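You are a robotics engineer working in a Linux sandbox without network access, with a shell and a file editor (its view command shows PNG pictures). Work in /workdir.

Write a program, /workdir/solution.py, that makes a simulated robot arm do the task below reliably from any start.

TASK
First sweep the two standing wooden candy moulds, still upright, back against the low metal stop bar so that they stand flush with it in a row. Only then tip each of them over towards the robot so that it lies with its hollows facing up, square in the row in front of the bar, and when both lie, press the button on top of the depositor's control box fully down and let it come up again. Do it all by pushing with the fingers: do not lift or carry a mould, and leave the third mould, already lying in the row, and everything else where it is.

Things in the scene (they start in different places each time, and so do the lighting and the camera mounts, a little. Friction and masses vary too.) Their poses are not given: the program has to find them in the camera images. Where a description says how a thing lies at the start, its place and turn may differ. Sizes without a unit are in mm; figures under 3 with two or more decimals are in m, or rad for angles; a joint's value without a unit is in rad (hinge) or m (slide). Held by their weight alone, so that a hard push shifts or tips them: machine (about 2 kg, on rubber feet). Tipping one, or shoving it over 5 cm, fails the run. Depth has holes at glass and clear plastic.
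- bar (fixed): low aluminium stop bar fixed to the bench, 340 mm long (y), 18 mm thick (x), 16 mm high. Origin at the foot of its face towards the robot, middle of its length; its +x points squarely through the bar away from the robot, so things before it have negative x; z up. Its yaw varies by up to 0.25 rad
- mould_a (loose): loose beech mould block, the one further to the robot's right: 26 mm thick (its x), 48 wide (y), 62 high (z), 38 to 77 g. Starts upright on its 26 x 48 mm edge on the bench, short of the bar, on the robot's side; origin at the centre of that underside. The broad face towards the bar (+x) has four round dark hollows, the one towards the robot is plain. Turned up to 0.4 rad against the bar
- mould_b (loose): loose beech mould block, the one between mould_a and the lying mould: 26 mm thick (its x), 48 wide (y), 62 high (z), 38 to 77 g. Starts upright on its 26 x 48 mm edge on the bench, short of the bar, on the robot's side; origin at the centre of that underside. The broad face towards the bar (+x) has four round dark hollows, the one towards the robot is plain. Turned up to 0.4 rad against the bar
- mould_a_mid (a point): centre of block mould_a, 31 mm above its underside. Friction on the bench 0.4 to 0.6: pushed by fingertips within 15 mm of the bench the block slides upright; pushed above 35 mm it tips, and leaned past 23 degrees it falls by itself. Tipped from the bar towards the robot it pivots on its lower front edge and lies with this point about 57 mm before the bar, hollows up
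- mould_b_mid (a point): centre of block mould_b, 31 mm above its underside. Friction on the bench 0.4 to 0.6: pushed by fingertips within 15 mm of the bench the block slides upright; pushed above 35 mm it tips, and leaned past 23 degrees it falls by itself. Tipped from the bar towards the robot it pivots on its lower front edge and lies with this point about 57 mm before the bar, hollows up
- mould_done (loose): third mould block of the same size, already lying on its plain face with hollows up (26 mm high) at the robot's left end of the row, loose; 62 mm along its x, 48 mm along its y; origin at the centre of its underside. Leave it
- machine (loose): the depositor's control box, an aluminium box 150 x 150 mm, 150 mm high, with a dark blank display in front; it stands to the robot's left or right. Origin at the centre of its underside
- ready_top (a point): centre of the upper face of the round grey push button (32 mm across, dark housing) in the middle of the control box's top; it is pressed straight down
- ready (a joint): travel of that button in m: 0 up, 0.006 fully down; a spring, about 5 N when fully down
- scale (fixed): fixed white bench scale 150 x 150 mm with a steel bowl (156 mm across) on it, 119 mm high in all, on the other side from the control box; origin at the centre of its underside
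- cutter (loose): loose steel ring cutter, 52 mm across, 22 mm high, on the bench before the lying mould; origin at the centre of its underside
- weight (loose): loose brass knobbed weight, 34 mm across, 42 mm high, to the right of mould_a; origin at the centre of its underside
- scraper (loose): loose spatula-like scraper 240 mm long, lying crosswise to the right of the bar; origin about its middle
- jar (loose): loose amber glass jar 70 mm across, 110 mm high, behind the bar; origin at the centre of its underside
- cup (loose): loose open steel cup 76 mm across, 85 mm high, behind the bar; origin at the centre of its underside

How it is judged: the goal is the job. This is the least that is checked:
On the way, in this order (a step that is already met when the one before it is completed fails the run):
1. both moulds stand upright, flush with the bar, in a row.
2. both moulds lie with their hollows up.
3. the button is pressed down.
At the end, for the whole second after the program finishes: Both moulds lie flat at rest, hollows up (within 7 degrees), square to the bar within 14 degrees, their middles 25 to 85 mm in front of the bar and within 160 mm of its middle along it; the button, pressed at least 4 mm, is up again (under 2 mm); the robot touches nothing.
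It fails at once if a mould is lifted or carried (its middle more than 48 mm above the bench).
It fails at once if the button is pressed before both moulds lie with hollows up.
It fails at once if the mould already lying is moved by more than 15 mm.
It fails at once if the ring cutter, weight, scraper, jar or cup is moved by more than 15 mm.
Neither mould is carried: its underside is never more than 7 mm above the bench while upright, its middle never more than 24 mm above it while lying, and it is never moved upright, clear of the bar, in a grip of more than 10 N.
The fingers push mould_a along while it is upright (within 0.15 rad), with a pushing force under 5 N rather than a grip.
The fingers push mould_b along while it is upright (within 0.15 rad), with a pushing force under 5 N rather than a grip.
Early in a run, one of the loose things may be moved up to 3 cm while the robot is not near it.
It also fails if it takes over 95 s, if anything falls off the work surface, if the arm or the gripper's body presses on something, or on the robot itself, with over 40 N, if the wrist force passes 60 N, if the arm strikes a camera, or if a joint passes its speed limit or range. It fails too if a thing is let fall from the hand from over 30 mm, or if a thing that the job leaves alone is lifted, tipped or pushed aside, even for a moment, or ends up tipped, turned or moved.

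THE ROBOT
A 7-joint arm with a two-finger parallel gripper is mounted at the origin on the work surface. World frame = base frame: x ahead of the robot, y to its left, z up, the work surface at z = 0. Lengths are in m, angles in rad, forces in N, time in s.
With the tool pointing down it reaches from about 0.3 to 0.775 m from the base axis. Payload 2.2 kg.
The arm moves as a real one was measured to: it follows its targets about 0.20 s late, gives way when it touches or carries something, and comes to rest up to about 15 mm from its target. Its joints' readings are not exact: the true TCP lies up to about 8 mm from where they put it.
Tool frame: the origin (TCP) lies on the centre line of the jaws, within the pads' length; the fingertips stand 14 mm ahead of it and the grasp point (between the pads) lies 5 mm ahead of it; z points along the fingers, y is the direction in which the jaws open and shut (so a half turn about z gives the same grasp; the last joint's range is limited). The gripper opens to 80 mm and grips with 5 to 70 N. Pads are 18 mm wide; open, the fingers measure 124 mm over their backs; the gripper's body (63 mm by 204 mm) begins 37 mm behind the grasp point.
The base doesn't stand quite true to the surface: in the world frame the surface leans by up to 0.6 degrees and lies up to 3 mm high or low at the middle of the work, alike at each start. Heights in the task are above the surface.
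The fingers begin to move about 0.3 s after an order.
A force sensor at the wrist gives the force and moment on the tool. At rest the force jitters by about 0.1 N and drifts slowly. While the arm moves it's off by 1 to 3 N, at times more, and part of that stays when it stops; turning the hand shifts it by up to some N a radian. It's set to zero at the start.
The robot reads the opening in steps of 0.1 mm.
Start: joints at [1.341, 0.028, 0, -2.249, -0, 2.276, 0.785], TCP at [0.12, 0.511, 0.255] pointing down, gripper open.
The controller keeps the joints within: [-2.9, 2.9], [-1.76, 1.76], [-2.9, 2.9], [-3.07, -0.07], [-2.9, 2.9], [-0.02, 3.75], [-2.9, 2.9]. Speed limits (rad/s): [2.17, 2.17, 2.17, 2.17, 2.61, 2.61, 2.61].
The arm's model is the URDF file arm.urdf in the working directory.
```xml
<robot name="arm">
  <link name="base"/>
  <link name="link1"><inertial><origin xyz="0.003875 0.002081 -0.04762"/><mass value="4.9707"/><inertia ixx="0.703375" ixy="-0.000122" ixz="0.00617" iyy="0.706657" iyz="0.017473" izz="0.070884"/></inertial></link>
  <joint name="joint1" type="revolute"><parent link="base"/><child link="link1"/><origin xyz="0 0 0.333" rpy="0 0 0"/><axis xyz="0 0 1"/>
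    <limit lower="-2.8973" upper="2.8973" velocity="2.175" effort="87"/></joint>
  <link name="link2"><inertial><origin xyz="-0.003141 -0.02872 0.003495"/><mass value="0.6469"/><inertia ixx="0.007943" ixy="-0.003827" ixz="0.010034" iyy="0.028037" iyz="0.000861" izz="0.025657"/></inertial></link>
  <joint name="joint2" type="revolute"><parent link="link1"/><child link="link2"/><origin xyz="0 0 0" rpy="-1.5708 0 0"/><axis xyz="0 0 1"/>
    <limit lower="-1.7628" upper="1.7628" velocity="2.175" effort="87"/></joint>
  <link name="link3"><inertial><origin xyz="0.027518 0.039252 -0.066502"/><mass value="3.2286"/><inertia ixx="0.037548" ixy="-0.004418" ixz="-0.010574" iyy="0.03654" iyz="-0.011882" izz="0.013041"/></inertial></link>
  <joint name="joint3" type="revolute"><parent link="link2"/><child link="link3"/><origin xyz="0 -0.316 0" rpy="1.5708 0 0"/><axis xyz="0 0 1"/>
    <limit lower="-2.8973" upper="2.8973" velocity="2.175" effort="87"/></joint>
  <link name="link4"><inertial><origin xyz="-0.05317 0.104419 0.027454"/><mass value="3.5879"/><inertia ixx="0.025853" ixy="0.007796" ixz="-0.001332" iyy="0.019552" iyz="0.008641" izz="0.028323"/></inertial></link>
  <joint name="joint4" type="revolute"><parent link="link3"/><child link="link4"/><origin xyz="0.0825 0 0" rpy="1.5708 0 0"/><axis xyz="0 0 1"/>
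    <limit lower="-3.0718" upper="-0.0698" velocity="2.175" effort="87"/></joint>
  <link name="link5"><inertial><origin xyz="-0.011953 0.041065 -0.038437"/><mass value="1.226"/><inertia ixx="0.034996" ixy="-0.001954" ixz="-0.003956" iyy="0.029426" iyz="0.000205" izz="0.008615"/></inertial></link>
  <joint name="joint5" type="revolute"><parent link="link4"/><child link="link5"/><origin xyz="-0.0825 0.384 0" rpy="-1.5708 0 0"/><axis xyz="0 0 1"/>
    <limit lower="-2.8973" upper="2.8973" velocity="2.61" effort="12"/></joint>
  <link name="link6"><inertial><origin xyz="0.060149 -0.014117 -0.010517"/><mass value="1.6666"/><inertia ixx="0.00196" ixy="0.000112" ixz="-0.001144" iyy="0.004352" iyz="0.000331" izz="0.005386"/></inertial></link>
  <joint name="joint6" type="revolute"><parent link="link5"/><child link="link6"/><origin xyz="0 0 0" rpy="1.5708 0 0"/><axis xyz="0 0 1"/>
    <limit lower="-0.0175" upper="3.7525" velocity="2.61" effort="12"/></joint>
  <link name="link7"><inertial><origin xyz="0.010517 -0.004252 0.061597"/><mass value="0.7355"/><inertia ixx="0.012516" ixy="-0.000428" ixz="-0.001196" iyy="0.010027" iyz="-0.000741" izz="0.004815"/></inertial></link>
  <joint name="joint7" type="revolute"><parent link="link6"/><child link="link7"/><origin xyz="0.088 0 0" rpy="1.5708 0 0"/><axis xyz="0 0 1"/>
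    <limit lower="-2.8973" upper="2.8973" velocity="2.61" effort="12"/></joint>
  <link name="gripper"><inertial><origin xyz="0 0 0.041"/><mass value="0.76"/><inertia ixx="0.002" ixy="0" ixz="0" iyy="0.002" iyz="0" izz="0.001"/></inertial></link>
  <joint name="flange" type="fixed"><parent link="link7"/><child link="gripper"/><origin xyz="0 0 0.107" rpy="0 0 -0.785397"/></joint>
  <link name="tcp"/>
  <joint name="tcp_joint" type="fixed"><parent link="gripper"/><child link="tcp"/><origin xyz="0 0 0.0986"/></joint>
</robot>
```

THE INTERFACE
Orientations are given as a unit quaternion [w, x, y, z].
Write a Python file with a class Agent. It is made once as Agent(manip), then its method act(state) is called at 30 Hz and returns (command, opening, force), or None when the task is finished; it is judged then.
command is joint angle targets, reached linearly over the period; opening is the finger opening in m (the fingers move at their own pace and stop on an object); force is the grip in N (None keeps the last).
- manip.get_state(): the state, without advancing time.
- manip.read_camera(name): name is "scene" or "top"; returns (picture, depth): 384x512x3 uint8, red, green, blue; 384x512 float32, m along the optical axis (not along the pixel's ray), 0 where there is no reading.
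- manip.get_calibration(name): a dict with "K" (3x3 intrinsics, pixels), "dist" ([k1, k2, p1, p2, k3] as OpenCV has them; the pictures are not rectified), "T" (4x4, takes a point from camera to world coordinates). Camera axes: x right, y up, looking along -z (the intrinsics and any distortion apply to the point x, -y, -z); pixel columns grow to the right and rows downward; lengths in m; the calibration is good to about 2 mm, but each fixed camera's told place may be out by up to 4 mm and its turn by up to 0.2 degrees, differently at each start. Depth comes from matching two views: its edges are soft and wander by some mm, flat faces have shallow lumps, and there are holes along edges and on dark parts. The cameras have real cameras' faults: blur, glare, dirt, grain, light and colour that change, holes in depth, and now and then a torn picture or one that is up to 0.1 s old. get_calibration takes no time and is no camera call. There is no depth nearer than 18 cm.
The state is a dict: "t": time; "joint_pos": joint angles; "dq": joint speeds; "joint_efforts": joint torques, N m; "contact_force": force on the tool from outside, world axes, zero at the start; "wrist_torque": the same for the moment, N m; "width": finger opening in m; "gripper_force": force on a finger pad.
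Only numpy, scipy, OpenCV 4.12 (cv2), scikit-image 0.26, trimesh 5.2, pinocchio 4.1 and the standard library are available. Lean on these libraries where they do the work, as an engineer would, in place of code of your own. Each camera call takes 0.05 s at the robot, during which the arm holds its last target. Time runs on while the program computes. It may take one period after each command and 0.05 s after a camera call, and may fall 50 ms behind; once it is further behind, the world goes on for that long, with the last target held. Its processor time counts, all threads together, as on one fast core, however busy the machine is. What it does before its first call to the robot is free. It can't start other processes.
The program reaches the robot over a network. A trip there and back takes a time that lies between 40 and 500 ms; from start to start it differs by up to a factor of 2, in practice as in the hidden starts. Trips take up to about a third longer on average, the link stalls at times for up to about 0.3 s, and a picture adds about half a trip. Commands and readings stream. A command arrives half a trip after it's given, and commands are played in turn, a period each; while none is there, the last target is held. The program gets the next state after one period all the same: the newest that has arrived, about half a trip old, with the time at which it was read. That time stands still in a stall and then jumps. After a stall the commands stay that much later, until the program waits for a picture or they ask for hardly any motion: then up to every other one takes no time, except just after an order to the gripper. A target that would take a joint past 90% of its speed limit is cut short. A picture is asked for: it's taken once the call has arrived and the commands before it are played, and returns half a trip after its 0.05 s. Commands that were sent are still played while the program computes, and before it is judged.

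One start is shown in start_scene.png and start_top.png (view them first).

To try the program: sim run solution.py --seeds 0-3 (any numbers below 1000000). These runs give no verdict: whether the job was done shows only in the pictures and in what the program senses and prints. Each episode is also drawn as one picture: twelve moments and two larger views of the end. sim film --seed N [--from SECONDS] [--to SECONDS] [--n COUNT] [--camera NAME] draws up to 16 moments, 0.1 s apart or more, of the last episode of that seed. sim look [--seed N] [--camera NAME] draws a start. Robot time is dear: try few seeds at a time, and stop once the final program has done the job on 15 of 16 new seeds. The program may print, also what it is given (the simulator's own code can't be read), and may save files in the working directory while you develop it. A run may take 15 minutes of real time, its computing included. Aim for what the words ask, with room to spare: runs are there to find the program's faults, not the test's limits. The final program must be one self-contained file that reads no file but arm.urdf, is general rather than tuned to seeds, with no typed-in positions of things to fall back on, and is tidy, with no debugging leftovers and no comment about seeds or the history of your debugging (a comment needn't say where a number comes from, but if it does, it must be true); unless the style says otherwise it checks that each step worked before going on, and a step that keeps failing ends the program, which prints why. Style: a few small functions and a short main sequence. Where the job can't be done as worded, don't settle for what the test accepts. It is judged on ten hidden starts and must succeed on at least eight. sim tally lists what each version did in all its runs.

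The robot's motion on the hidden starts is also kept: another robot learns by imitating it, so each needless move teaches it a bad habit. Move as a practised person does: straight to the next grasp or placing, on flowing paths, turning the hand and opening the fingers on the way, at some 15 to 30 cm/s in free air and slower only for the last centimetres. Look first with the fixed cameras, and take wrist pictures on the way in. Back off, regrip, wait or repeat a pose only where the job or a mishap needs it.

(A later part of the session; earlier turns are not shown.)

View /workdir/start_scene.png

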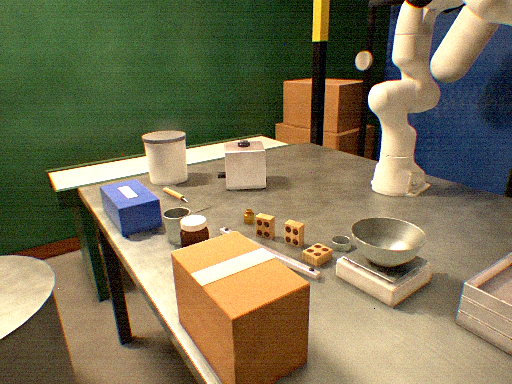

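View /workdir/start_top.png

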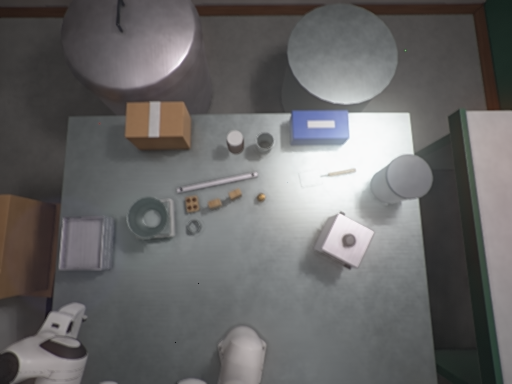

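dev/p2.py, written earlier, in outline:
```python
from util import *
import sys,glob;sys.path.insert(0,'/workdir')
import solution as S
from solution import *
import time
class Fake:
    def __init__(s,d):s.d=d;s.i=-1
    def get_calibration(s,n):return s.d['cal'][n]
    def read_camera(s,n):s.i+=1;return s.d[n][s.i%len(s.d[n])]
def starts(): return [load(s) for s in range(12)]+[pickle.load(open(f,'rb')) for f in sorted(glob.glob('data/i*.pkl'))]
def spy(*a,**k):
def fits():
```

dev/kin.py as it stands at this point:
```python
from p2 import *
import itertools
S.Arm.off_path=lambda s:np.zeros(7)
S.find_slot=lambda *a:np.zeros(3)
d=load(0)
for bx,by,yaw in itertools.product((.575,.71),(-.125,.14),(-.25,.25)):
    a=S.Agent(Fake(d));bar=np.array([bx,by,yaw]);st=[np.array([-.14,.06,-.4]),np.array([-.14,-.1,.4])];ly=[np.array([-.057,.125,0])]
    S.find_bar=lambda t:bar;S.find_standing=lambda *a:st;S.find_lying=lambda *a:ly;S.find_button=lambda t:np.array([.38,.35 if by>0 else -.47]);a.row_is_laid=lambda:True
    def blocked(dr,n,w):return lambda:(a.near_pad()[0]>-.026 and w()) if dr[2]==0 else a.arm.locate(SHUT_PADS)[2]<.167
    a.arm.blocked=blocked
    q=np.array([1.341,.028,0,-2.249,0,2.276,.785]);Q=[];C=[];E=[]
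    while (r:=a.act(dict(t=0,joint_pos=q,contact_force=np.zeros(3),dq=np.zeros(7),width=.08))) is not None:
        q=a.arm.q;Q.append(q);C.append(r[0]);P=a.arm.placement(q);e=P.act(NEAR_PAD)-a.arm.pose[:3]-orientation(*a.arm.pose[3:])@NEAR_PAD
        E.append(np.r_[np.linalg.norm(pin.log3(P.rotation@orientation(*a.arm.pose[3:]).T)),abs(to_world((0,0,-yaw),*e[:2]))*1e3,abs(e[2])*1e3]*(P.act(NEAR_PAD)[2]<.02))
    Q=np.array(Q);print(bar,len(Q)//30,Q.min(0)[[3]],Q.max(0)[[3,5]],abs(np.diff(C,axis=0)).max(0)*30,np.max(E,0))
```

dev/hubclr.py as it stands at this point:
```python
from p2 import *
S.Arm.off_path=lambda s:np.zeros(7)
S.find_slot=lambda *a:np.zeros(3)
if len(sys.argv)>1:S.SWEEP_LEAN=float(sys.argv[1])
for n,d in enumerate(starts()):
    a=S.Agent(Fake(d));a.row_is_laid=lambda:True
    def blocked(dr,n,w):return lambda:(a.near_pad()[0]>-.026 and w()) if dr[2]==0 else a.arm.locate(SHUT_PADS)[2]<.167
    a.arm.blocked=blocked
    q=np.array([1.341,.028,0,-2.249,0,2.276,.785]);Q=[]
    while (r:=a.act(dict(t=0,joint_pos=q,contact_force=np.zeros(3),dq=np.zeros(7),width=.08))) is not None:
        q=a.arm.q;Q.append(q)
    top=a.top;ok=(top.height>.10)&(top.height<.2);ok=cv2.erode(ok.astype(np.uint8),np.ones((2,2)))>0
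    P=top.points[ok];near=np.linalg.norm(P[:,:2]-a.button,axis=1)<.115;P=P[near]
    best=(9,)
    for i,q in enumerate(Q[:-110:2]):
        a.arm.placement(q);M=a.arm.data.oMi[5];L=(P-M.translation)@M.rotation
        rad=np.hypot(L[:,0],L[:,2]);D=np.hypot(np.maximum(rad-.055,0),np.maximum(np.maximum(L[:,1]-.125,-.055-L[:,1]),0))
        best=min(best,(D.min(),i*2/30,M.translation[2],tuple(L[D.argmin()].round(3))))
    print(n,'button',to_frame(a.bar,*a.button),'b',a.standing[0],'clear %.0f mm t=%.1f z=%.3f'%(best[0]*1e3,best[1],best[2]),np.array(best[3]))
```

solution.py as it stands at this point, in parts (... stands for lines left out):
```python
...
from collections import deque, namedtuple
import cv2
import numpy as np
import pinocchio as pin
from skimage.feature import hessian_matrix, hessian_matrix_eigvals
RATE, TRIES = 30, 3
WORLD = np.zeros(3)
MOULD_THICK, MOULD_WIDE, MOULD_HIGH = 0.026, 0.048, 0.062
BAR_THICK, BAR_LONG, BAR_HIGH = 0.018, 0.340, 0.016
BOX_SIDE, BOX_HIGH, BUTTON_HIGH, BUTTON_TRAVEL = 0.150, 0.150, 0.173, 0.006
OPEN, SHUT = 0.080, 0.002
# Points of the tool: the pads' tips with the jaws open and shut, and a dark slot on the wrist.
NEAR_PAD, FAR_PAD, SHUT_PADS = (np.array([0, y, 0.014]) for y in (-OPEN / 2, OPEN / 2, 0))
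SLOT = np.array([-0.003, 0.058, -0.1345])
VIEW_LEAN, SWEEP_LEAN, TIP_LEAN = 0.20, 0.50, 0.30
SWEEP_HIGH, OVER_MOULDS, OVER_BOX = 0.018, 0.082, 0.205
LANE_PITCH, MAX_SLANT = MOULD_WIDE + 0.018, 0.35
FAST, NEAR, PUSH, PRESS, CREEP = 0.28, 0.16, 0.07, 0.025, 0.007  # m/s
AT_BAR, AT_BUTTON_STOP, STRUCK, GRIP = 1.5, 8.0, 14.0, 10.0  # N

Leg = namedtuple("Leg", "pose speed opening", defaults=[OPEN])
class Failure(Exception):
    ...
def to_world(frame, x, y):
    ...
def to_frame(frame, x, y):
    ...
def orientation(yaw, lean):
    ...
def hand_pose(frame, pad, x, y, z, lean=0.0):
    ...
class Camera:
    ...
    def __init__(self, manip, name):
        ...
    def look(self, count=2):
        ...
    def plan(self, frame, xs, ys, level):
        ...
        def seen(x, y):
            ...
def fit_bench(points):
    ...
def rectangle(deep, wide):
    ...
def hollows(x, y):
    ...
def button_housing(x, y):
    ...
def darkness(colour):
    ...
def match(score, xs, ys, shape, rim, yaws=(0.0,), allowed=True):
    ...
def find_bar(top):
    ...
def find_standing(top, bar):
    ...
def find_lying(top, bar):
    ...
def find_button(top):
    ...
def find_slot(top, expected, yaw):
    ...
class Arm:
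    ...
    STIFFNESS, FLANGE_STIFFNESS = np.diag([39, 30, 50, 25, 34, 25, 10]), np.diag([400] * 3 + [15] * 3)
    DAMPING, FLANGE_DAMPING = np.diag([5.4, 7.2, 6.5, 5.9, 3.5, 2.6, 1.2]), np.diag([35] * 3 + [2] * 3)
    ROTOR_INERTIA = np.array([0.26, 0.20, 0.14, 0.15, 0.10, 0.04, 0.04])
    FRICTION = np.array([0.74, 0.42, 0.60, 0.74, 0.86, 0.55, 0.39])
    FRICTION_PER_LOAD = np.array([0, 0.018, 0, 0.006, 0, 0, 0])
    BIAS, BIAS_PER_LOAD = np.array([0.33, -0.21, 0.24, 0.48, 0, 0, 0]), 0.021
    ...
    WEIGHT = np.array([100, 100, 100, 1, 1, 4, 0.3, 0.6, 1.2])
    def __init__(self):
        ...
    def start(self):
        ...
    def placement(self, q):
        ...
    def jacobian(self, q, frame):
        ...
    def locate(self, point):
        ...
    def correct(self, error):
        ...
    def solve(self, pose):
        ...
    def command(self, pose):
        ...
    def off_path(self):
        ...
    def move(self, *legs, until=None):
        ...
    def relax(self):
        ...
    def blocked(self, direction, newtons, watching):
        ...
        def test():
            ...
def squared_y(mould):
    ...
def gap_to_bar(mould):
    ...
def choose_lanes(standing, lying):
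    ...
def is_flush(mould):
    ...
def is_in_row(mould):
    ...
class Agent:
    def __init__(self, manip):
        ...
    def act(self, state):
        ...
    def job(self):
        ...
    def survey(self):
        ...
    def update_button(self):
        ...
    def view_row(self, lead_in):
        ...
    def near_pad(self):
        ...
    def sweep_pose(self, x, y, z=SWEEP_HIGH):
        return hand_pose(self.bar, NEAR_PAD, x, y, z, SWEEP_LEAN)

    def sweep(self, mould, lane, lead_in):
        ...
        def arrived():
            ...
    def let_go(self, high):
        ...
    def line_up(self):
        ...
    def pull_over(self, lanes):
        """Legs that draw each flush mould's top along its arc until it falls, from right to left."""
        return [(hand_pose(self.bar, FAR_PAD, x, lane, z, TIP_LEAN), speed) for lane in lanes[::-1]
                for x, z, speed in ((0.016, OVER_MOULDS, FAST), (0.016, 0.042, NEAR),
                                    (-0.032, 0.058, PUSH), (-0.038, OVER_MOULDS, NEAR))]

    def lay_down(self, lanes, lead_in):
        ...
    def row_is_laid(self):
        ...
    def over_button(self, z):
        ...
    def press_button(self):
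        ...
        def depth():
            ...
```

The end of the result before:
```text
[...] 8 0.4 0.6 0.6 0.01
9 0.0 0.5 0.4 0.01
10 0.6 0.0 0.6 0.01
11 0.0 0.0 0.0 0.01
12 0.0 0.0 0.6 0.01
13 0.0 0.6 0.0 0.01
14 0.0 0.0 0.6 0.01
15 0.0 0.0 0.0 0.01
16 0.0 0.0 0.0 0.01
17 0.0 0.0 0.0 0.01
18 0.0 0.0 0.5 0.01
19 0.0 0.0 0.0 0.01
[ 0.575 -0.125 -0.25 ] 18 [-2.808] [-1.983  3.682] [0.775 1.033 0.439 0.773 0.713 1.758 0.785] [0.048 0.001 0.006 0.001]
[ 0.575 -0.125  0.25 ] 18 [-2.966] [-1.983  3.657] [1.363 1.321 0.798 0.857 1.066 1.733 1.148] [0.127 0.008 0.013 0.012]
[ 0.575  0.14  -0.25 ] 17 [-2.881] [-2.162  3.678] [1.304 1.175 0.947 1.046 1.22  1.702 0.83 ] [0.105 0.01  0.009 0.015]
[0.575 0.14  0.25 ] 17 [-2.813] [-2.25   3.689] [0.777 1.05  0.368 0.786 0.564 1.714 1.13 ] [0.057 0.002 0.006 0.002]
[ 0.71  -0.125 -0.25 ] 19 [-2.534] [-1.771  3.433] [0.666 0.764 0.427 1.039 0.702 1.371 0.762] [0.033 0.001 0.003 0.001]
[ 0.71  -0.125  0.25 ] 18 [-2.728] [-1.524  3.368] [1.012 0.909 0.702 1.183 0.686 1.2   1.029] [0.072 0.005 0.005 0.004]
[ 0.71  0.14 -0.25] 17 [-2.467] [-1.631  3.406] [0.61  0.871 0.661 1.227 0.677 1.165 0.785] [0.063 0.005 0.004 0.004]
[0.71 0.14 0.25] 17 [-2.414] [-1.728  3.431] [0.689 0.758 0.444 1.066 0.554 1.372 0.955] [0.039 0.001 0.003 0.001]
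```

```bash
cd /workdir && cat > dev/torn.py <<'E'
from p2 import *
n=0;bad=[]
for f in glob.glob('data/old/r*.pkl')+glob.glob('data/r*.pkl'):
    d=pickle.load(open(f,'rb'));P=[p for p in d['pics'] if p[0]=='top']
    for a,b in zip(P,P[1:]):
        if b[2]['t']-a[2]['t']>.35:continue
        n+=1;A,B=(cv2.GaussianBlur(p[1][0].mean(2).astype(np.float32),(0,0),1.2) for p in(a,b))
        A,B=(cv2.Sobel(np.log(v+20),-1,1,0)[:,300:] for v in (A,B));e=cv2.blur(abs(A-B).mean(1)[:,None],(1,9))[:,0]
        bad.append((e.max()/np.median(e),f,a[2]['t'],a[1][0],b[1][0],e.argmax()))
bad.sort(key=lambda v:-v[0]);print(n,[(round(v[0],1),v[5]) for v in bad[:25]])
cv2.imwrite('pics/z.png',np.vstack([np.hstack([bad[i][3],bad[i][4],bad[i+3][3],bad[i+3][4]])[...,::-1] for i in range(3)]))
E
python dev/torn.py
```

View /workdir/pics/z.png

```text
146 [(np.float32(24.0), np.int64(215)), (np.float32(16.6), np.int64(234)), (np.float32(14.5), np.int64(214)), (np.float32(13.8), np.int64(235)), (np.float32(10.1), np.int64(228)), (np.float32(8.8), np.int64(233)), (np.float32(8.7), np.int64(214)), (np.float32(8.5), np.int64(197)), (np.float32(7.0), np.int64(198)), (np.float32(6.9), np.int64(248)), (np.float32(5.3), np.int64(216)), (np.float32(5.3), np.int64(216)), (np.float32(5.1), np.int64(379)), (np.float32(4.8), np.int64(249)), (np.float32(3.1), np.int64(22)), (np.float32(2.7), np.int64(222)), (np.float32(2.7), np.int64(380)), (np.float32(2.5), np.int64(2)), (np.float32(2.5), np.int64(1)), (np.float32(2.5), np.int64(0)), (np.float32(2.5), np.int64(0)), (np.float32(2.5), np.int64(13)), (np.float32(2.5), np.int64(13)), (np.float32(2.4), np.int64(0)), (np.float32(2.4), np.int64(0))]
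```

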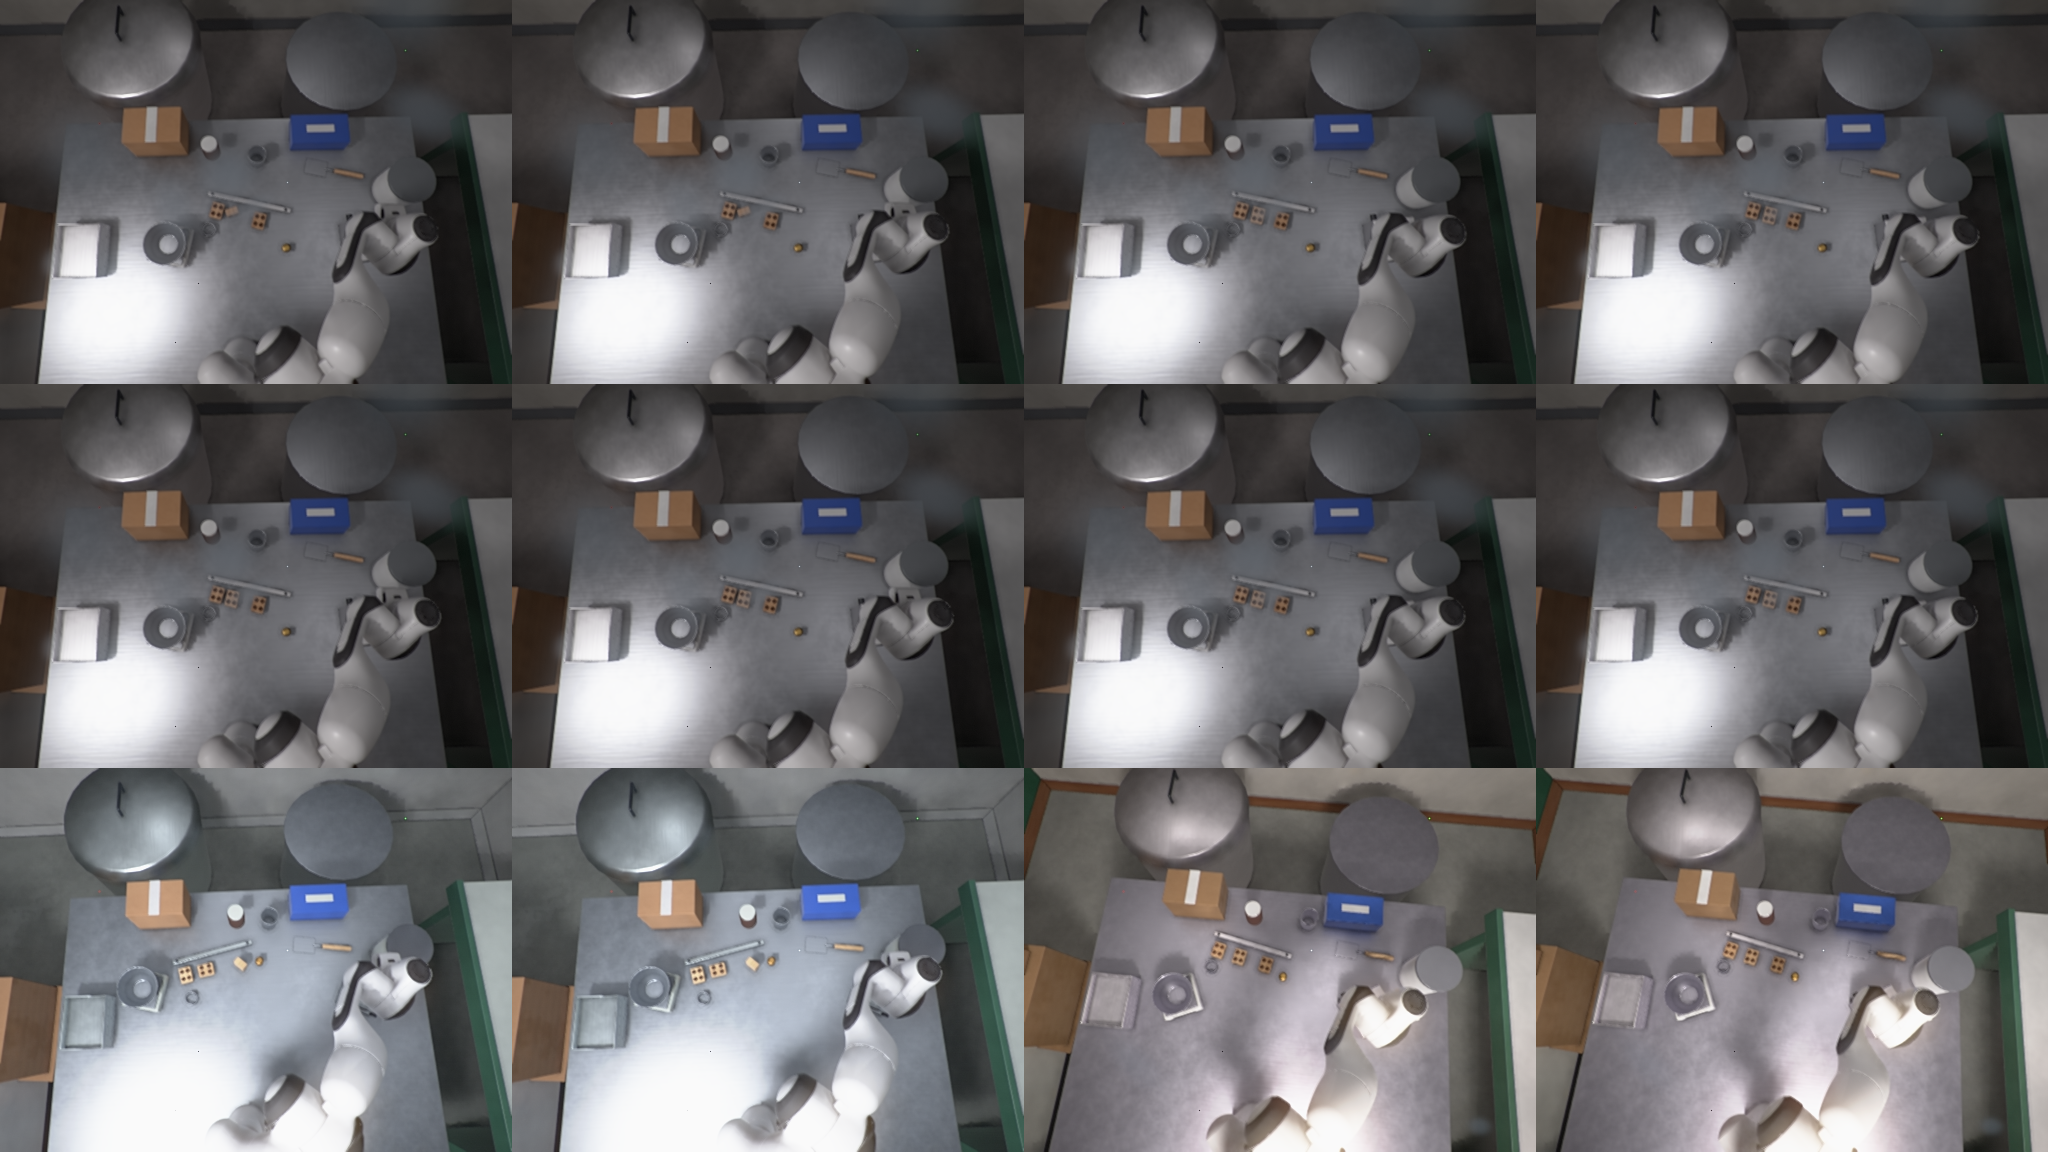

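```bash
cd /workdir && cat > dev/mis.py <<'E'

_B=Agent
class Agent(_B):
    n=0;k=0
    def sweep(s,m,lane,*a):
        s.n+=1
        if s.n==WHICH:m=m+[*MISS,0];lane+=MISS[1]
        return (yield from super().sweep(m,lane,*a))
    def pull_over(s,lanes):
        s.k+=1
        return super().pull_over(lanes[:1] if s.k==1 and TIPMISS else lanes)
    def update_button(s):
        old=s.button;super().update_button();print('button moved',(s.button-old)*1e3,'t=%.1f'%s.arm.state['t'])
        if s.k==0:s.button=s.button+BTN
WHICH=0;MISS=(0,0);TIPMISS=False;BTN=0
E
cat solution.py dev/tail.py dev/mis.py > dev/run.py; sim run dev/run.py --seeds 15-16
(cat solution.py dev/tail.py dev/mis.py; echo "WHICH=1;MISS=(0.028,0);TIPMISS=True;BTN=np.array([0,.04])") > dev/run.py; sim run dev/run.py --seeds 17
```

```text
seed 15: ran (22.01 s, 0.3 s of it while the program computed)
  peaks (forces smoothed over 0.04 s; joint_speed as a share of its limit): {'wrist_N': 15.45, 'joint_speed': 0.6}
  printed:
    view t=3.1 offset [-3.2184  3.8265  0.    ] standing [-0.106  0.05   0.3  ] [-0.096 -0.098 -0.1  ] moved [0, 2] lying [-0.058  0.124  0.06 ]
    sweep lane 0.046 True stop err 0.4 t=7.6
    sweep lane -0.097 True stop err 0.0 t=11.9
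    button moved [0. 0.] t=11.9
    row [] [-0.058  0.124  0.06 ] [-0.058  0.048 -0.06 ] [-0.058 -0.098  0.06 ]
    DONE t=20.4 lowest 57.2
    /workdir/data/r15787661712.pkl
seed 16: ran (21.82 s, 0.28 s of it while the program computed)
  peaks (forces smoothed over 0.04 s; joint_speed as a share of its limit): {'wrist_N': 16.59, 'joint_speed': 0.55}
  printed:
    view t=3.1 offset [-3.9908  0.2718  0.    ] standing [-0.136  0.048  0.05 ] [-0.092 -0.104  0.3  ] moved [2, 0] lying [-0.058  0.124  0.06 ]
    sweep lane 0.047 True stop err 1.5 t=7.8
    sweep lane -0.108 True stop err -0.6 t=11.9
    button moved [ 0.1521 -0.4831] t=11.9
    row [] [-0.058  0.124  0.06 ] [-0.056  0.044  0.   ] [-0.058 -0.108 -0.06 ]
    DONE t=20.1 lowest 52.6
    /workdir/data/r15787452011.pkl
seed 15 drawn, picture: /workdir/pics/film_61_15.png
seed 16 drawn, picture: /workdir/pics/film_61_16.png
2 run
seed 17: ran (37.5 s, 0.3 s of it while the program computed)
  peaks (forces smoothed over 0.04 s; joint_speed as a share of its limit): {'wrist_N': 29.77, 'joint_speed': 0.5}
  printed:
    view t=3.4 offset [-6.5082  7.4595  0.    ] standing [-0.078  0.008  0.1  ] [-0.12  -0.086  0.1  ] moved [0, 0] lying [-0.058  0.126 -0.06 ]
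    sweep lane 0.007 False stop err -53.6 t=4.6
    view t=6.7 offset [-6.4402  8.4571  0.    ] standing [-0.078  0.008  0.1  ] [-0.12  -0.086  0.1  ] moved [0, 0] lying [-0.058  0.126 -0.06 ]
    sweep lane 0.007 True stop err 2.8 t=10.7
    sweep lane -0.087 True stop err 2.4 t=15.7
    button moved [0. 0.] t=15.7
    row [array([-0.012, -0.086,  0.25 ])] [-0.058  0.126 -0.06 ] [-0.056  0.006  0.   ]
    view t=22.8 offset [-5.3746  9.3869  0.    ] standing [-0.012 -0.086  0.05 ] moved [0] lying [-0.058  0.126 -0.06 ] [-0.056  0.006  0.   ]
    row [] [-0.058  0.126 -0.06 ] [-0.056  0.006  0.   ] [-0.054 -0.086  0.   ]
    button moved [  0. -40.] t=31.9
    DONE t=35.8 lowest 167.8
    /workdir/data/r15815448079.pkl
seed 17 drawn, picture: /workdir/pics/film_62_17.png
1 run
```

View /workdir/pics/film_61_15.png

```bash
cd /workdir && cat dev/frc.py; python dev/frc.py data/r15787661712.pkl data/r15787452011.pkl data/r15815448079.pkl; cat dev/trk.py
```

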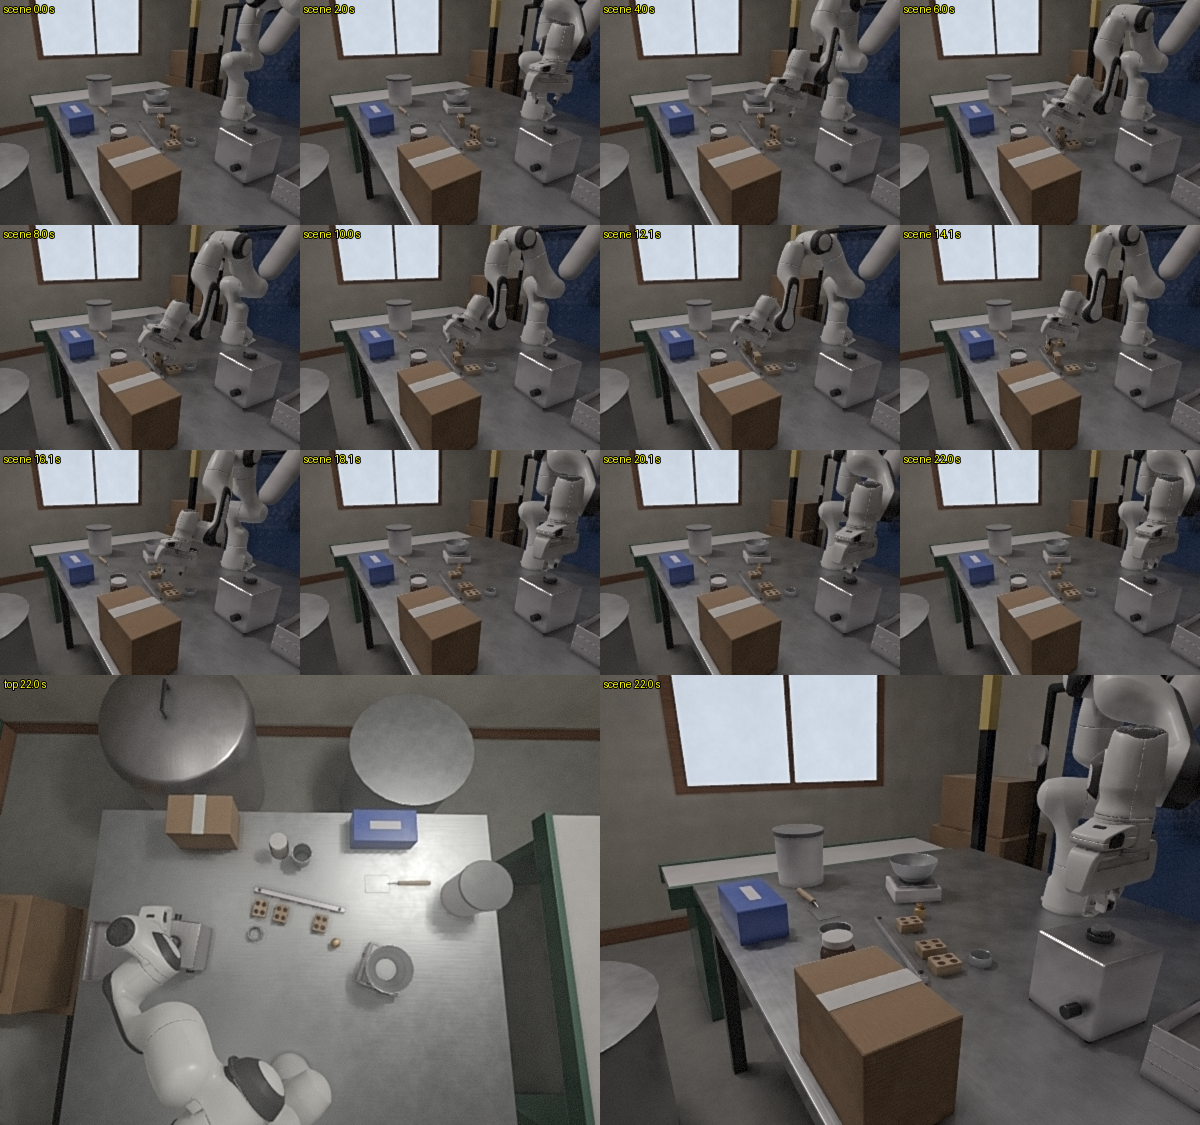

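```text
from p2 import *
np.set_printoptions(precision=1)
for f in sys.argv[1:]:
    d=pickle.load(open(f,'rb'));arm=Arm();bar=d['bar'];arm.offset=d['offset'];L=d['log'];P=[]
    for l in L:arm.state=l[1];p=arm.locate(NEAR_PAD);P.append(np.r_[to_frame(bar,*p[:2]),p[2]])
    P=np.array(P);F=np.array([l[1]['contact_force'] for l in L]);low=(P[:,2]<.024)&(P[:,0]>-.033);o=[]
    for a in np.where(np.diff(low*1)==1)[0]:
        b=a+np.argmin(low[a+1:]);base=np.median(F[a-10:a],0);G=np.linalg.norm(F[a:b]-base,axis=1);o.append('%.1fN %.1fs xmax %.1f'%(G.max(),(b-a)/30,P[a:b,0].max()*1e3+26))
    print(f[-12:],o)
87661712.pkl ['5.6N 2.0s xmax 0.8', '2.3N 1.4s xmax 0.0']
87452011.pkl ['3.0N 1.7s xmax 1.6', '2.0N 1.4s xmax -0.6']
15448079.pkl ['3.6N 2.0s xmax 3.8', '2.0N 2.0s xmax 3.4']
from p2 import *
np.set_printoptions(precision=1,suppress=True,linewidth=220)
d=pickle.load(open(sys.argv[1],'rb'));arm=Arm();bar=d['bar'];arm.offset=d['offset']
def pad(q):arm.state={'joint_pos':q};p=arm.locate(NEAR_PAD);return np.r_[to_frame(bar,*p[:2]),p[2]]*1e3
L=d['log']
for i in range(int(sys.argv[2]),min(len(L),int(sys.argv[3])),int(sys.argv[4])):
    c,st,q,pose,trim=L[i]
    print(i,'%.2f'%st['t'],pad(q),pad(st['joint_pos']),np.r_[to_world((0,0,-bar[2]),*st['contact_force'][:2]),st['contact_force'][2]])
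```

```bash
cd /workdir && python dev/trk.py data/r15787661712.pkl 115 215 2
```

```text
115 4.64 [-122.4   50.    18. ] [-135.2   48.7   22.9] [-0.2  0.1 -0.5]
117 4.71 [-117.7   50.    18. ] [-131.5   49.    20.5] [-0.1  0.5 -0.3]
119 4.78 [-113.   50.   18.] [-127.3   49.2   19.5] [-0.2  0.3 -0.2]
121 4.83 [-108.4   50.    18. ] [-123.5   49.3   19. ] [ 0.  -0.   0.1]
123 4.91 [-103.7   50.    18. ] [-118.4   49.4   18.7] [0.5 0.  0.2]
125 4.97 [-99.  50.  18.] [-114.1   49.7   18.4] [-0.4 -0.2  0.4]
127 5.04 [-94.4  50.   18. ] [-109.7   50.    18.3] [-0.1 -0.   0.9]
129 5.10 [-89.7  50.   18. ] [-105.8   50.    18.2] [-0.7 -0.4  1.2]
131 5.17 [-85.  50.  18.] [-100.6   49.9   18.1] [0.1 0.4 0.6]
133 5.24 [-80.4  50.   18. ] [-95.9  49.7  18.1] [-0.2 -0.1  0.6]
135 5.31 [-75.7  50.   18. ] [-91.3  49.6  18.1] [-0.3 -0.3  1. ]
137 5.38 [-71.  50.  18.] [-86.7  49.5  18.1] [-0.3 -0.2  0.7]
139 5.43 [-66.4  50.   18. ] [-82.7  49.5  18. ] [-0.5 -0.2  0.8]
141 5.51 [-61.7  50.   18. ] [-77.6  49.6  18. ] [-0.5 -0.   0.8]
143 5.58 [-57.  50.  18.] [-73.   49.6  18. ] [-0.6  0.5 -0.4]
145 5.64 [-52.4  50.   18. ] [-68.4  49.7  18. ] [-0.6  0.5  0.2]
147 5.71 [-47.7  50.   18. ] [-63.8  49.7  18. ] [-0.4 -0.6  0.8]
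149 5.78 [-43.1  50.   18. ] [-59.1  49.8  18. ] [-0.5 -0.2  0.7]
151 5.84 [-38.8  50.   18. ] [-54.5  49.8  17.9] [-1.  -0.7 -0.1]
153 5.91 [-35.3  50.   18. ] [-49.9  49.9  17.9] [-0.5 -0.4  0.2]
155 5.97 [-32.8  50.   18. ] [-45.3  49.9  17.9] [-0.4  0.1  0.3]
157 6.04 [-31.2  50.   18. ] [-41.   49.9  17.9] [-0.6  0.5  0.7]
159 6.10 [-30.4  50.   18. ] [-37.8  49.9  17.9] [-0.5 -0.   0.2]
161 6.17 [-29.9  50.   18. ] [-34.8  50.   17.9] [-0.3  0.   0.9]
163 6.24 [-29.4  50.   18. ] [-33.1  50.   17.9] [-0.1  0.   1. ]
165 6.31 [-28.9  50.   18. ] [-32.2  50.   17.9] [-0.3  0.   1. ]
167 6.38 [-28.5  50.   18. ] [-31.5  50.   17.9] [-0.5 -0.1  0.8]
169 6.44 [-28.  50.  18.] [-31.   50.   17.9] [-0.5 -0.1  0.7]
171 6.51 [-27.5  50.   18. ] [-30.4  50.   17.9] [-0.3  0.   0.4]
173 6.57 [-27.1  50.   18. ] [-30.   50.   17.9] [-0.7  0.2  0.5]
175 6.57 [-26.6  50.   18. ] [-30.   50.   17.9] [-0.7  0.2  0.5]
177 6.57 [-26.1  50.   18. ] [-30.   50.   17.9] [-0.7  0.2  0.5]
179 6.57 [-25.7  50.   18. ] [-30.   50.   17.9] [-0.7  0.2  0.5]
181 6.84 [-25.2  50.   18. ] [-28.2  50.   17.8] [-0.5  0.2  0.7]
183 6.91 [-24.7  50.   18. ] [-28.   50.   17.8] [-0.4  0.2  0.8]
185 6.97 [-24.3  50.   18. ] [-28.   50.   17.8] [-0.6  0.1  0.6]
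187 7.04 [-23.8  50.   18. ] [-27.9  50.   17.8] [-0.7 -0.   0.8]
189 7.11 [-23.3  50.   18. ] [-27.7  50.   17.8] [-0.4  0.1  0.7]
191 7.17 [-22.9  50.   18. ] [-27.3  50.   17.8] [-0.3 -0.2  0.5]
193 7.24 [-22.4  50.   18. ] [-26.9  50.   17.8] [-0.3 -0.1  0.6]
195 7.31 [-21.9  50.   18. ] [-26.4  50.   17.8] [-0.4 -0.2  0.4]
197 7.38 [-21.5  50.   18. ] [-25.9  50.   17.8] [-1.  -0.3  1.1]
199 7.44 [-21.  50.  18.] [-25.8  49.8  17.7] [-1.7 -0.3  1.3]
201 7.51 [-20.5  50.   18. ] [-25.7  49.7  17.7] [-1.7 -0.2  1.6]
203 7.58 [-25.6  49.6  17.7] [-25.6  49.6  17.7] [-2.2 -0.5  1.8]
205 7.64 [-26.1  49.6  17.8] [-25.5  49.5  17.7] [-2.5 -0.7  2. ]
207 7.71 [-27.6  49.6  18.6] [-25.4  49.4  17.7] [-2.9 -0.7  2.5]
209 7.77 [-30.5  49.6  21.3] [-25.3  49.4  17.7] [-3.3 -0.7  2.9]
211 7.84 [-34.5  49.6  27.6] [-25.3  49.3  17.6] [-4.  -0.8  3.7]
213 7.91 [-38.6  49.4  38.1] [-25.3  49.3  17.6] [-4.1 -0.8  3.6]
```

```bash
cd /workdir && cat > dev/palm.py <<'E'
from p2 import *
S.Arm.off_path=lambda s:np.zeros(7)
S.find_slot=lambda *a:np.zeros(3)
for n,d in enumerate(starts()):
    a=S.Agent(Fake(d));a.row_is_laid=lambda:True;a.update_button=lambda:0
    def blocked(dr,n,w):return lambda:(a.near_pad()[0]>-.026 and w()) if dr[2]==0 else a.arm.locate(SHUT_PADS)[2]<.167
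    a.arm.blocked=blocked
    q=np.array([1.341,.028,0,-2.249,0,2.276,.785]);Q=[]
    while (r:=a.act(dict(t=0,joint_pos=q,contact_force=np.zeros(3),dq=np.zeros(7),width=.08))) is not None:
        q=a.arm.q;Q.append(q)
    top=a.top;ok=(top.height>.019)&(top.height<.2);ok=cv2.erode(ok.astype(np.uint8),np.ones((2,2)))>0
    P=np.c_[top.points[ok][:,:2],top.height[ok]];B=np.array([to_frame(a.bar,*p[:2]) for p in P]);k=(abs(B)<.4).all(1)&(P[:,0]>.25)&(P[:,1]<.4)
    for m in a.standing:k&=np.linalg.norm(B-m[:2],axis=1)>.042
    P,B=P[k],B[k];best=(9,)
    for i,q in enumerate(Q[:-130:2]):
        M=a.arm.placement(q);L=(P-M.translation)@M.rotation
        D=np.linalg.norm(np.maximum(abs(L-[0,0,-.032-.035])-[.0315,.102,.035],0),axis=1)
        best=min(best,(D.min(),i*2/30,tuple(np.r_[B[D.argmin()],P[D.argmin(),2]])))
    print(n,*a.standing,'clear %.0f mm t=%.1f'%(best[0]*1e3,best[1]),np.array(best[2]))
E
python dev/palm.py
```

```text
0 [-0.098  0.044 -0.4  ] [-0.074 -0.058  0.2  ] clear 25 mm t=5.9 [-0.083  0.088  0.023]
1 [-0.096  0.008  0.15 ] [-0.114 -0.084  0.1  ] clear 30 mm t=9.7 [ 0.091 -0.123  0.101]
2 [-0.08   0.014  0.05 ] [-0.132 -0.08  -0.25 ] clear 40 mm t=9.0 [-0.141 -0.15   0.025]
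3 [-0.134  0.06  -0.2  ] [-0.134 -0.08  -0.35 ] clear 26 mm t=6.0 [-0.069  0.107  0.026]
4 [-0.072  0.038 -0.15 ] [-0.094 -0.078 -0.3  ] clear 26 mm t=5.7 [0.101 0.028 0.11 ]
5 [-0.118  0.036 -0.3  ] [-0.092 -0.066 -0.4  ] clear 12 mm t=6.1 [0.085 0.017 0.113]
6 [-0.084  0.02   0.2  ] [-0.058 -0.062 -0.2  ] clear 13 mm t=5.9 [0.072 0.043 0.109]
7 [-0.13   0.034 -0.25 ] [-0.07 -0.08 -0.15] clear 38 mm t=6.2 [0.112 0.003 0.115]
8 [-0.076  0.032 -0.25 ] [-0.116 -0.05   0.15 ] clear 10 mm t=5.5 [0.08  0.048 0.115]
9 [-0.138  0.03  -0.3  ] [-0.084 -0.048  0.35 ] clear 51 mm t=6.7 [-0.053  0.108  0.027]
10 [-0.064  0.04  -0.1  ] [-0.128 -0.048 -0.35 ] clear 10 mm t=5.5 [0.085 0.015 0.115]
11 [-0.106  0.052 -0.15 ] [-0.1 -0.1  0.3] clear 25 mm t=8.5 [-0.125 -0.157  0.034]
12 [-0.104  0.04  -0.35 ] [-0.09  -0.068  0.25 ] clear 40 mm t=6.3 [-0.083  0.111  0.025]
13 [-0.07  0.05  0.05] [-0.114 -0.092 -0.25 ] clear 22 mm t=5.5 [-0.071  0.097  0.03 ]
14 [-0.068  0.052  0.15 ] [-0.134 -0.052 -0.35 ] clear 20 mm t=5.4 [-0.083  0.098  0.025]
15 [-0.106  0.052  0.3  ] [-0.096 -0.096 -0.1  ] clear 26 mm t=8.7 [-0.119 -0.154  0.027]
16 [-0.08   0.008  0.1  ] [-0.122 -0.086  0.2  ] clear 23 mm t=5.7 [0.087 0.01  0.105]
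17 [-0.104  0.014  0.2  ] [-0.064 -0.072  0.05 ] clear 23 mm t=6.0 [0.09  0.053 0.11 ]
18 [-0.136  0.048  0.1  ] [-0.092 -0.102  0.3  ] clear 16 mm t=6.3 [0.09  0.053 0.115]
19 [-0.116  0.05  -0.1  ] [-0.116 -0.06   0.   ] clear 7 mm t=6.2 [0.068 0.024 0.111]
```

```bash
cd /workdir && cat > dev/jar.py <<'E'
from p2 import *
# jar centre from its lid, in all recorded starts and runs
D=starts()
for f in glob.glob('data/old/r*.pkl')+glob.glob('data/r*.pkl'):
    d=pickle.load(open(f,'rb'));D.append(dict(cal=d['cal'],top=[p[1] for p in d['pics'] if p[0]=='top'][:2]))
seen={}
for d in D:
    c=Camera(Fake(d),'top');c.look();bar=find_bar(c)
    xs,ys=np.arange(0,.3,.002),np.arange(-.25,.25,.002);col,h=c.plan(bar,xs,ys,.11)
    sc=np.where(np.isnan(h),.3,abs(h-.11)<.012)
    p,f=_m(sc,xs,ys,lambda x,y:np.hypot(x,y)-.03,.012) if 0 else S.match(sc,xs,ys,lambda x,y:np.hypot(x,y)-.03,.012)
    q,g=S.match(-darkness(col),xs,ys,lambda x,y:np.hypot(x,y)-.03,.006,allowed=np.hypot(xs[:,None]-p[0],ys-p[1])<.015)
    seen[tuple(c.origin.round(4))]=(q[0],q[1],f,np.nanmedian(h[np.hypot(xs[:,None]-q[0],ys-q[1])<.02]))
print(np.array(sorted(seen.values())))
S.Arm.off_path=lambda s:np.zeros(7)
S.find_slot=lambda *a:np.zeros(3)
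a=S.Agent(Fake(D[19]));a.row_is_laid=lambda:True;a.update_button=lambda:0
def blocked(dr,n,w):return lambda:(a.near_pad()[0]>-.026 and w()) if dr[2]==0 else a.arm.locate(SHUT_PADS)[2]<.167
a.arm.blocked=blocked
q=np.array([1.341,.028,0,-2.249,0,2.276,.785]);i=0;R=[]
while (r:=a.act(dict(t=0,joint_pos=q,contact_force=np.zeros(3),dq=np.zeros(7),width=.08))) is not None:
    q=a.arm.q;M=a.arm.placement(q);i+=1
    pts=np.array([M.act(np.array([0,y,-.032])) for y in np.linspace(0,.102,50)]);X=np.array([to_frame(a.bar,*p[:2])[0] for p in pts])
    R.append([np.hypot(np.maximum(e-X,0),np.maximum(pts[:,2]-.11,0)).min()*1e3 for e in (.06,.07,.08)])
R=np.array(R)
for i in range(1,len(R)-1):
    if R[i,1]<25 and R[i,1]<R[i-1,1] and R[i,1]<=R[i+1,1]:print('%.1f'%(i/30),R[i])
E
python dev/jar.py
```

```text
[[ 0.09   0.032  0.684  0.106]
 [ 0.094  0.05   0.724  0.107]
 [ 0.096  0.072  0.582  0.109]
 [ 0.106  0.044  0.697  0.112]
 [ 0.108 -0.134  0.707  0.106]
 [ 0.108  0.016  0.653  0.111]
 [ 0.11   0.01   0.697  0.11 ]
 [ 0.112  0.018  0.747  0.109]
 [ 0.116  0.046  0.676  0.111]
 [ 0.118  0.026  0.628  0.109]
 [ 0.13   0.012  0.667  0.109]
 [ 0.134 -0.008  0.69   0.11 ]
 [ 0.15   0.104  0.641  0.108]
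 [ 0.168 -0.102  0.717  0.108]
 [ 0.168  0.11   0.658  0.108]
 [ 0.174  0.07   0.68   0.109]
 [ 0.176  0.196  0.701  0.108]
 [ 0.178  0.16   0.691  0.109]
 [ 0.2   -0.032  0.709  0.11 ]
 [ 0.216  0.144  0.679  0.113]]
6.2 [ 4.551  9.206 13.881]
10.2 [ 5.733 10.494 15.254]
11.1 [ 4.303 10.749 20.255]
12.7 [ 3.549  9.917 19.494]
```

```bash
cd /workdir && cp solution.py dev/v_prev.py && python - <<'E'
s=open('solution.py').read()
def rep(a,b):
    global s
    assert s.count(a)==1,a
    s=s.replace(a,b)
rep('VIEW_LEAN, SWEEP_LEAN, TIP_LEAN = 0.20, 0.50, 0.30','VIEW_LEAN, SWEEP_LEANS, TIP_LEAN = 0.20, (0.50, 0.56), 0.38')
rep('''        return hand_pose(self.bar, NEAR_PAD, x, y, z, SWEEP_LEAN)
''','''        """The hand leans further towards the bar, so that its palm clears what stands behind it."""
        return hand_pose(self.bar, NEAR_PAD, x, y, z, np.interp(x, (-0.15, -0.05), SWEEP_LEANS))
''')
rep('''((0.016, OVER_MOULDS, FAST), (0.016, 0.042, NEAR),
                                    (-0.032, 0.058, PUSH)''','''((0.016, OVER_MOULDS, FAST), (0.016, 0.046, NEAR),
                                    (-0.032, 0.058, PUSH)''')
open('solution.py','w').write(s)
E
sed -i 's/for e in (.06,.07,.08)/for e in (.05,.055,.06,.07)/' dev/jar.py
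python dev/jar.py | tail -5; python dev/kin.py; python dev/hubclr.py | awk '{print $0}' | grep -E "clear [0-9]{1,2} mm"; python dev/palm.py
```

```text
 [ 0.216  0.144  0.679  0.113]]
6.2 [ 6.074  8.633 11.199 16.339]
10.2 [ 7.57  10.197 12.824 18.078]
11.2 [ 4.388  6.263  9.7   18.81 ]
12.7 [ 3.024  4.859  8.483 17.85 ]
[ 0.575 -0.125 -0.25 ] 18 [-2.808] [-1.983  3.687] [0.775 1.036 0.429 0.761 0.708 1.758 0.809] [0.048 0.001 0.006 0.001]
[ 0.575 -0.125  0.25 ] 18 [-2.966] [-1.983  3.659] [1.363 1.321 0.798 0.847 1.066 1.733 1.148] [0.127 0.009 0.012 0.012]
[ 0.575  0.14  -0.25 ] 17 [-2.881] [-2.185  3.68 ] [1.304 1.187 0.947 1.036 1.22  1.702 0.83 ] [0.106 0.011 0.009 0.016]
[0.575 0.14  0.25 ] 17 [-2.813] [-2.25   3.693] [0.796 1.05  0.365 0.774 0.564 1.714 1.13 ] [0.058 0.002 0.006 0.002]
[ 0.71  -0.125 -0.25 ] 18 [-2.534] [-1.804  3.437] [0.666 0.787 0.422 1.02  0.693 1.371 0.757] [0.033 0.001 0.003 0.001]
[ 0.71  -0.125  0.25 ] 18 [-2.728] [-1.559  3.371] [1.012 0.909 0.702 1.157 0.686 1.2   1.029] [0.073 0.005 0.005 0.004]
[ 0.71  0.14 -0.25] 17 [-2.467] [-1.665  3.41 ] [0.61  0.865 0.661 1.195 0.665 1.165 0.777] [0.064 0.005 0.004 0.004]
[0.71 0.14 0.25] 17 [-2.414] [-1.761  3.435] [0.686 0.769 0.44  1.047 0.554 1.372 0.955] [0.04  0.002 0.003 0.001]
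3 button [-0.266  0.233] b [-0.134  0.06  -0.2  ] clear 32 mm t=3.4 z=0.198 [-0.062  0.155  0.023]
6 button [-0.307  0.249] b [-0.084  0.02   0.2  ] clear 55 mm t=3.9 z=0.191 [0.048 0.18  0.021]
8 button [-0.28  0.25] b [-0.076  0.032 -0.25 ] clear 58 mm t=3.9 z=0.187 [-0.066  0.181  0.024]
10 button [-0.271  0.236] b [-0.064  0.04  -0.1  ] clear 47 mm t=4.1 z=0.189 [-0.066  0.168  0.029]
11 button [-0.217  0.249] b [-0.106  0.052 -0.15 ] clear 40 mm t=3.7 z=0.191 [-0.059  0.164  0.023]
14 button [-0.283  0.295] b [-0.068  0.052  0.15 ] clear 92 mm t=3.7 z=0.191 [-0.066  0.216  0.024]
16 button [-0.297  0.27 ] b [-0.08   0.008  0.1  ] clear 83 mm t=3.9 z=0.186 [-0.055  0.208  0.036]
18 button [-0.303  0.288] b [-0.136  0.048  0.1  ] clear 78 mm t=3.9 z=0.189 [-0.067  0.201  0.034]
19 button [-0.338  0.252] b [-0.116  0.05  -0.1  ] clear 54 mm t=3.7 z=0.201 [-0.015  0.179  0.026]
0 [-0.098  0.044 -0.4  ] [-0.074 -0.058  0.2  ] clear 23 mm t=5.9 [-0.083  0.088  0.023]
1 [-0.096  0.008  0.15 ] [-0.114 -0.084  0.1  ] clear 38 mm t=9.6 [ 0.091 -0.123  0.101]
2 [-0.08   0.014  0.05 ] [-0.132 -0.08  -0.25 ] clear 39 mm t=8.9 [-0.141 -0.15   0.025]
3 [-0.134  0.06  -0.2  ] [-0.134 -0.08  -0.35 ] clear 25 mm t=6.0 [-0.069  0.107  0.026]
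4 [-0.072  0.038 -0.15 ] [-0.094 -0.078 -0.3  ] clear 35 mm t=5.6 [0.101 0.028 0.11 ]
5 [-0.118  0.036 -0.3  ] [-0.092 -0.066 -0.4  ] clear 20 mm t=6.0 [0.085 0.017 0.113]
6 [-0.084  0.02   0.2  ] [-0.058 -0.062 -0.2  ] clear 21 mm t=5.9 [0.072 0.043 0.109]
7 [-0.13   0.034 -0.25 ] [-0.07 -0.08 -0.15] clear 37 mm t=6.2 [-0.083  0.101  0.025]
8 [-0.076  0.032 -0.25 ] [-0.116 -0.05   0.15 ] clear 19 mm t=5.5 [0.08  0.048 0.115]
9 [-0.138  0.03  -0.3  ] [-0.084 -0.048  0.35 ] clear 50 mm t=6.7 [-0.053  0.108  0.027]
10 [-0.064  0.04  -0.1  ] [-0.128 -0.048 -0.35 ] clear 19 mm t=5.5 [0.085 0.015 0.115]
11 [-0.106  0.052 -0.15 ] [-0.1 -0.1  0.3] clear 23 mm t=10.8 [-0.125 -0.157  0.034]
12 [-0.104  0.04  -0.35 ] [-0.09  -0.068  0.25 ] clear 40 mm t=6.3 [-0.075  0.11   0.025]
13 [-0.07  0.05  0.05] [-0.114 -0.092 -0.25 ] clear 21 mm t=5.5 [-0.071  0.097  0.03 ]
14 [-0.068  0.052  0.15 ] [-0.134 -0.052 -0.35 ] clear 19 mm t=5.4 [-0.083  0.098  0.025]
15 [-0.106  0.052  0.3  ] [-0.096 -0.096 -0.1  ] clear 26 mm t=8.7 [-0.119 -0.154  0.027]
16 [-0.08   0.008  0.1  ] [-0.122 -0.086  0.2  ] clear 32 mm t=5.7 [0.087 0.01  0.105]
17 [-0.104  0.014  0.2  ] [-0.064 -0.072  0.05 ] clear 31 mm t=6.0 [0.09  0.053 0.11 ]
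18 [-0.136  0.048  0.1  ] [-0.092 -0.102  0.3  ] clear 25 mm t=6.3 [0.09  0.053 0.115]
19 [-0.116  0.05  -0.1  ] [-0.116 -0.06   0.   ] clear 14 mm t=6.2 [0.068 0.024 0.111]
```

```bash
cd /workdir && sed -i 's/((0.016, OVER_MOULDS, FAST), (0.016, 0.046, NEAR),/((0.015, OVER_MOULDS, FAST), (0.013, 0.047, NEAR),/' solution.py && python dev/jar.py | tail -4; cat solution.py dev/tail.py > dev/run.py; sim run dev/run.py --seeds 18-19 | tee /tmp/o; python dev/frc.py $(grep -o 'data/r[0-9]*.pkl' /tmp/o)
```

```text
6.2 [ 6.074  8.633 11.199 16.339]
10.2 [ 7.57  10.197 12.824 18.078]
11.2 [ 6.258  8.717 12.718 21.984]
12.6 [ 5.074  7.278 11.187 20.483]
seed 18: ran (21.63 s, 0.23 s of it while the program computed)
  peaks (forces smoothed over 0.04 s; joint_speed as a share of its limit): {'wrist_N': 16.97, 'joint_speed': 0.58}
  printed:
    view t=3.7 offset [0.6081 7.0449 0.    ] standing [-0.104  0.048  0.2  ] [-0.062 -0.036  0.05 ] moved [0, 2] lying [-0.056  0.162  0.   ]
    sweep lane 0.045 True stop err -0.1 t=7.8
    sweep lane -0.037 True stop err 1.1 t=11.5
    row [] [-0.056  0.162  0.   ] [-0.058  0.044  0.06 ] [-0.056 -0.042  0.   ]
    DONE t=19.8 lowest 116.1
    /workdir/data/r16013626733.pkl
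seed 19: ran (21.45 s, 0.29 s of it while the program computed)
  peaks (forces smoothed over 0.04 s; joint_speed as a share of its limit): {'wrist_N': 15.65, 'joint_speed': 0.48}
  printed:
    view t=3.5 offset [-2.2271  8.6626  0.    ] standing [-0.116  0.052 -0.1  ] [-0.116 -0.06   0.   ] moved [0, 0] lying [-0.056  0.126  0.   ]
    sweep lane 0.053 True stop err -0.1 t=7.6
    sweep lane -0.060 True stop err -1.6 t=11.7
    row [] [-0.056  0.126  0.   ] [-0.058  0.054 -0.06 ] [-0.058 -0.058 -0.06 ]
    DONE t=19.8 lowest 44.5
    /workdir/data/r16013789313.pkl
seed 18 drawn, picture: /workdir/pics/film_64_18.png
seed 19 drawn, picture: /workdir/pics/film_64_19.png
2 run
13626733.pkl ['3.3N 1.5s xmax 0.0', '2.0N 1.7s xmax 1.1']
13789313.pkl ['3.2N 1.3s xmax -0.1', '2.3N 1.1s xmax -1.6']
```

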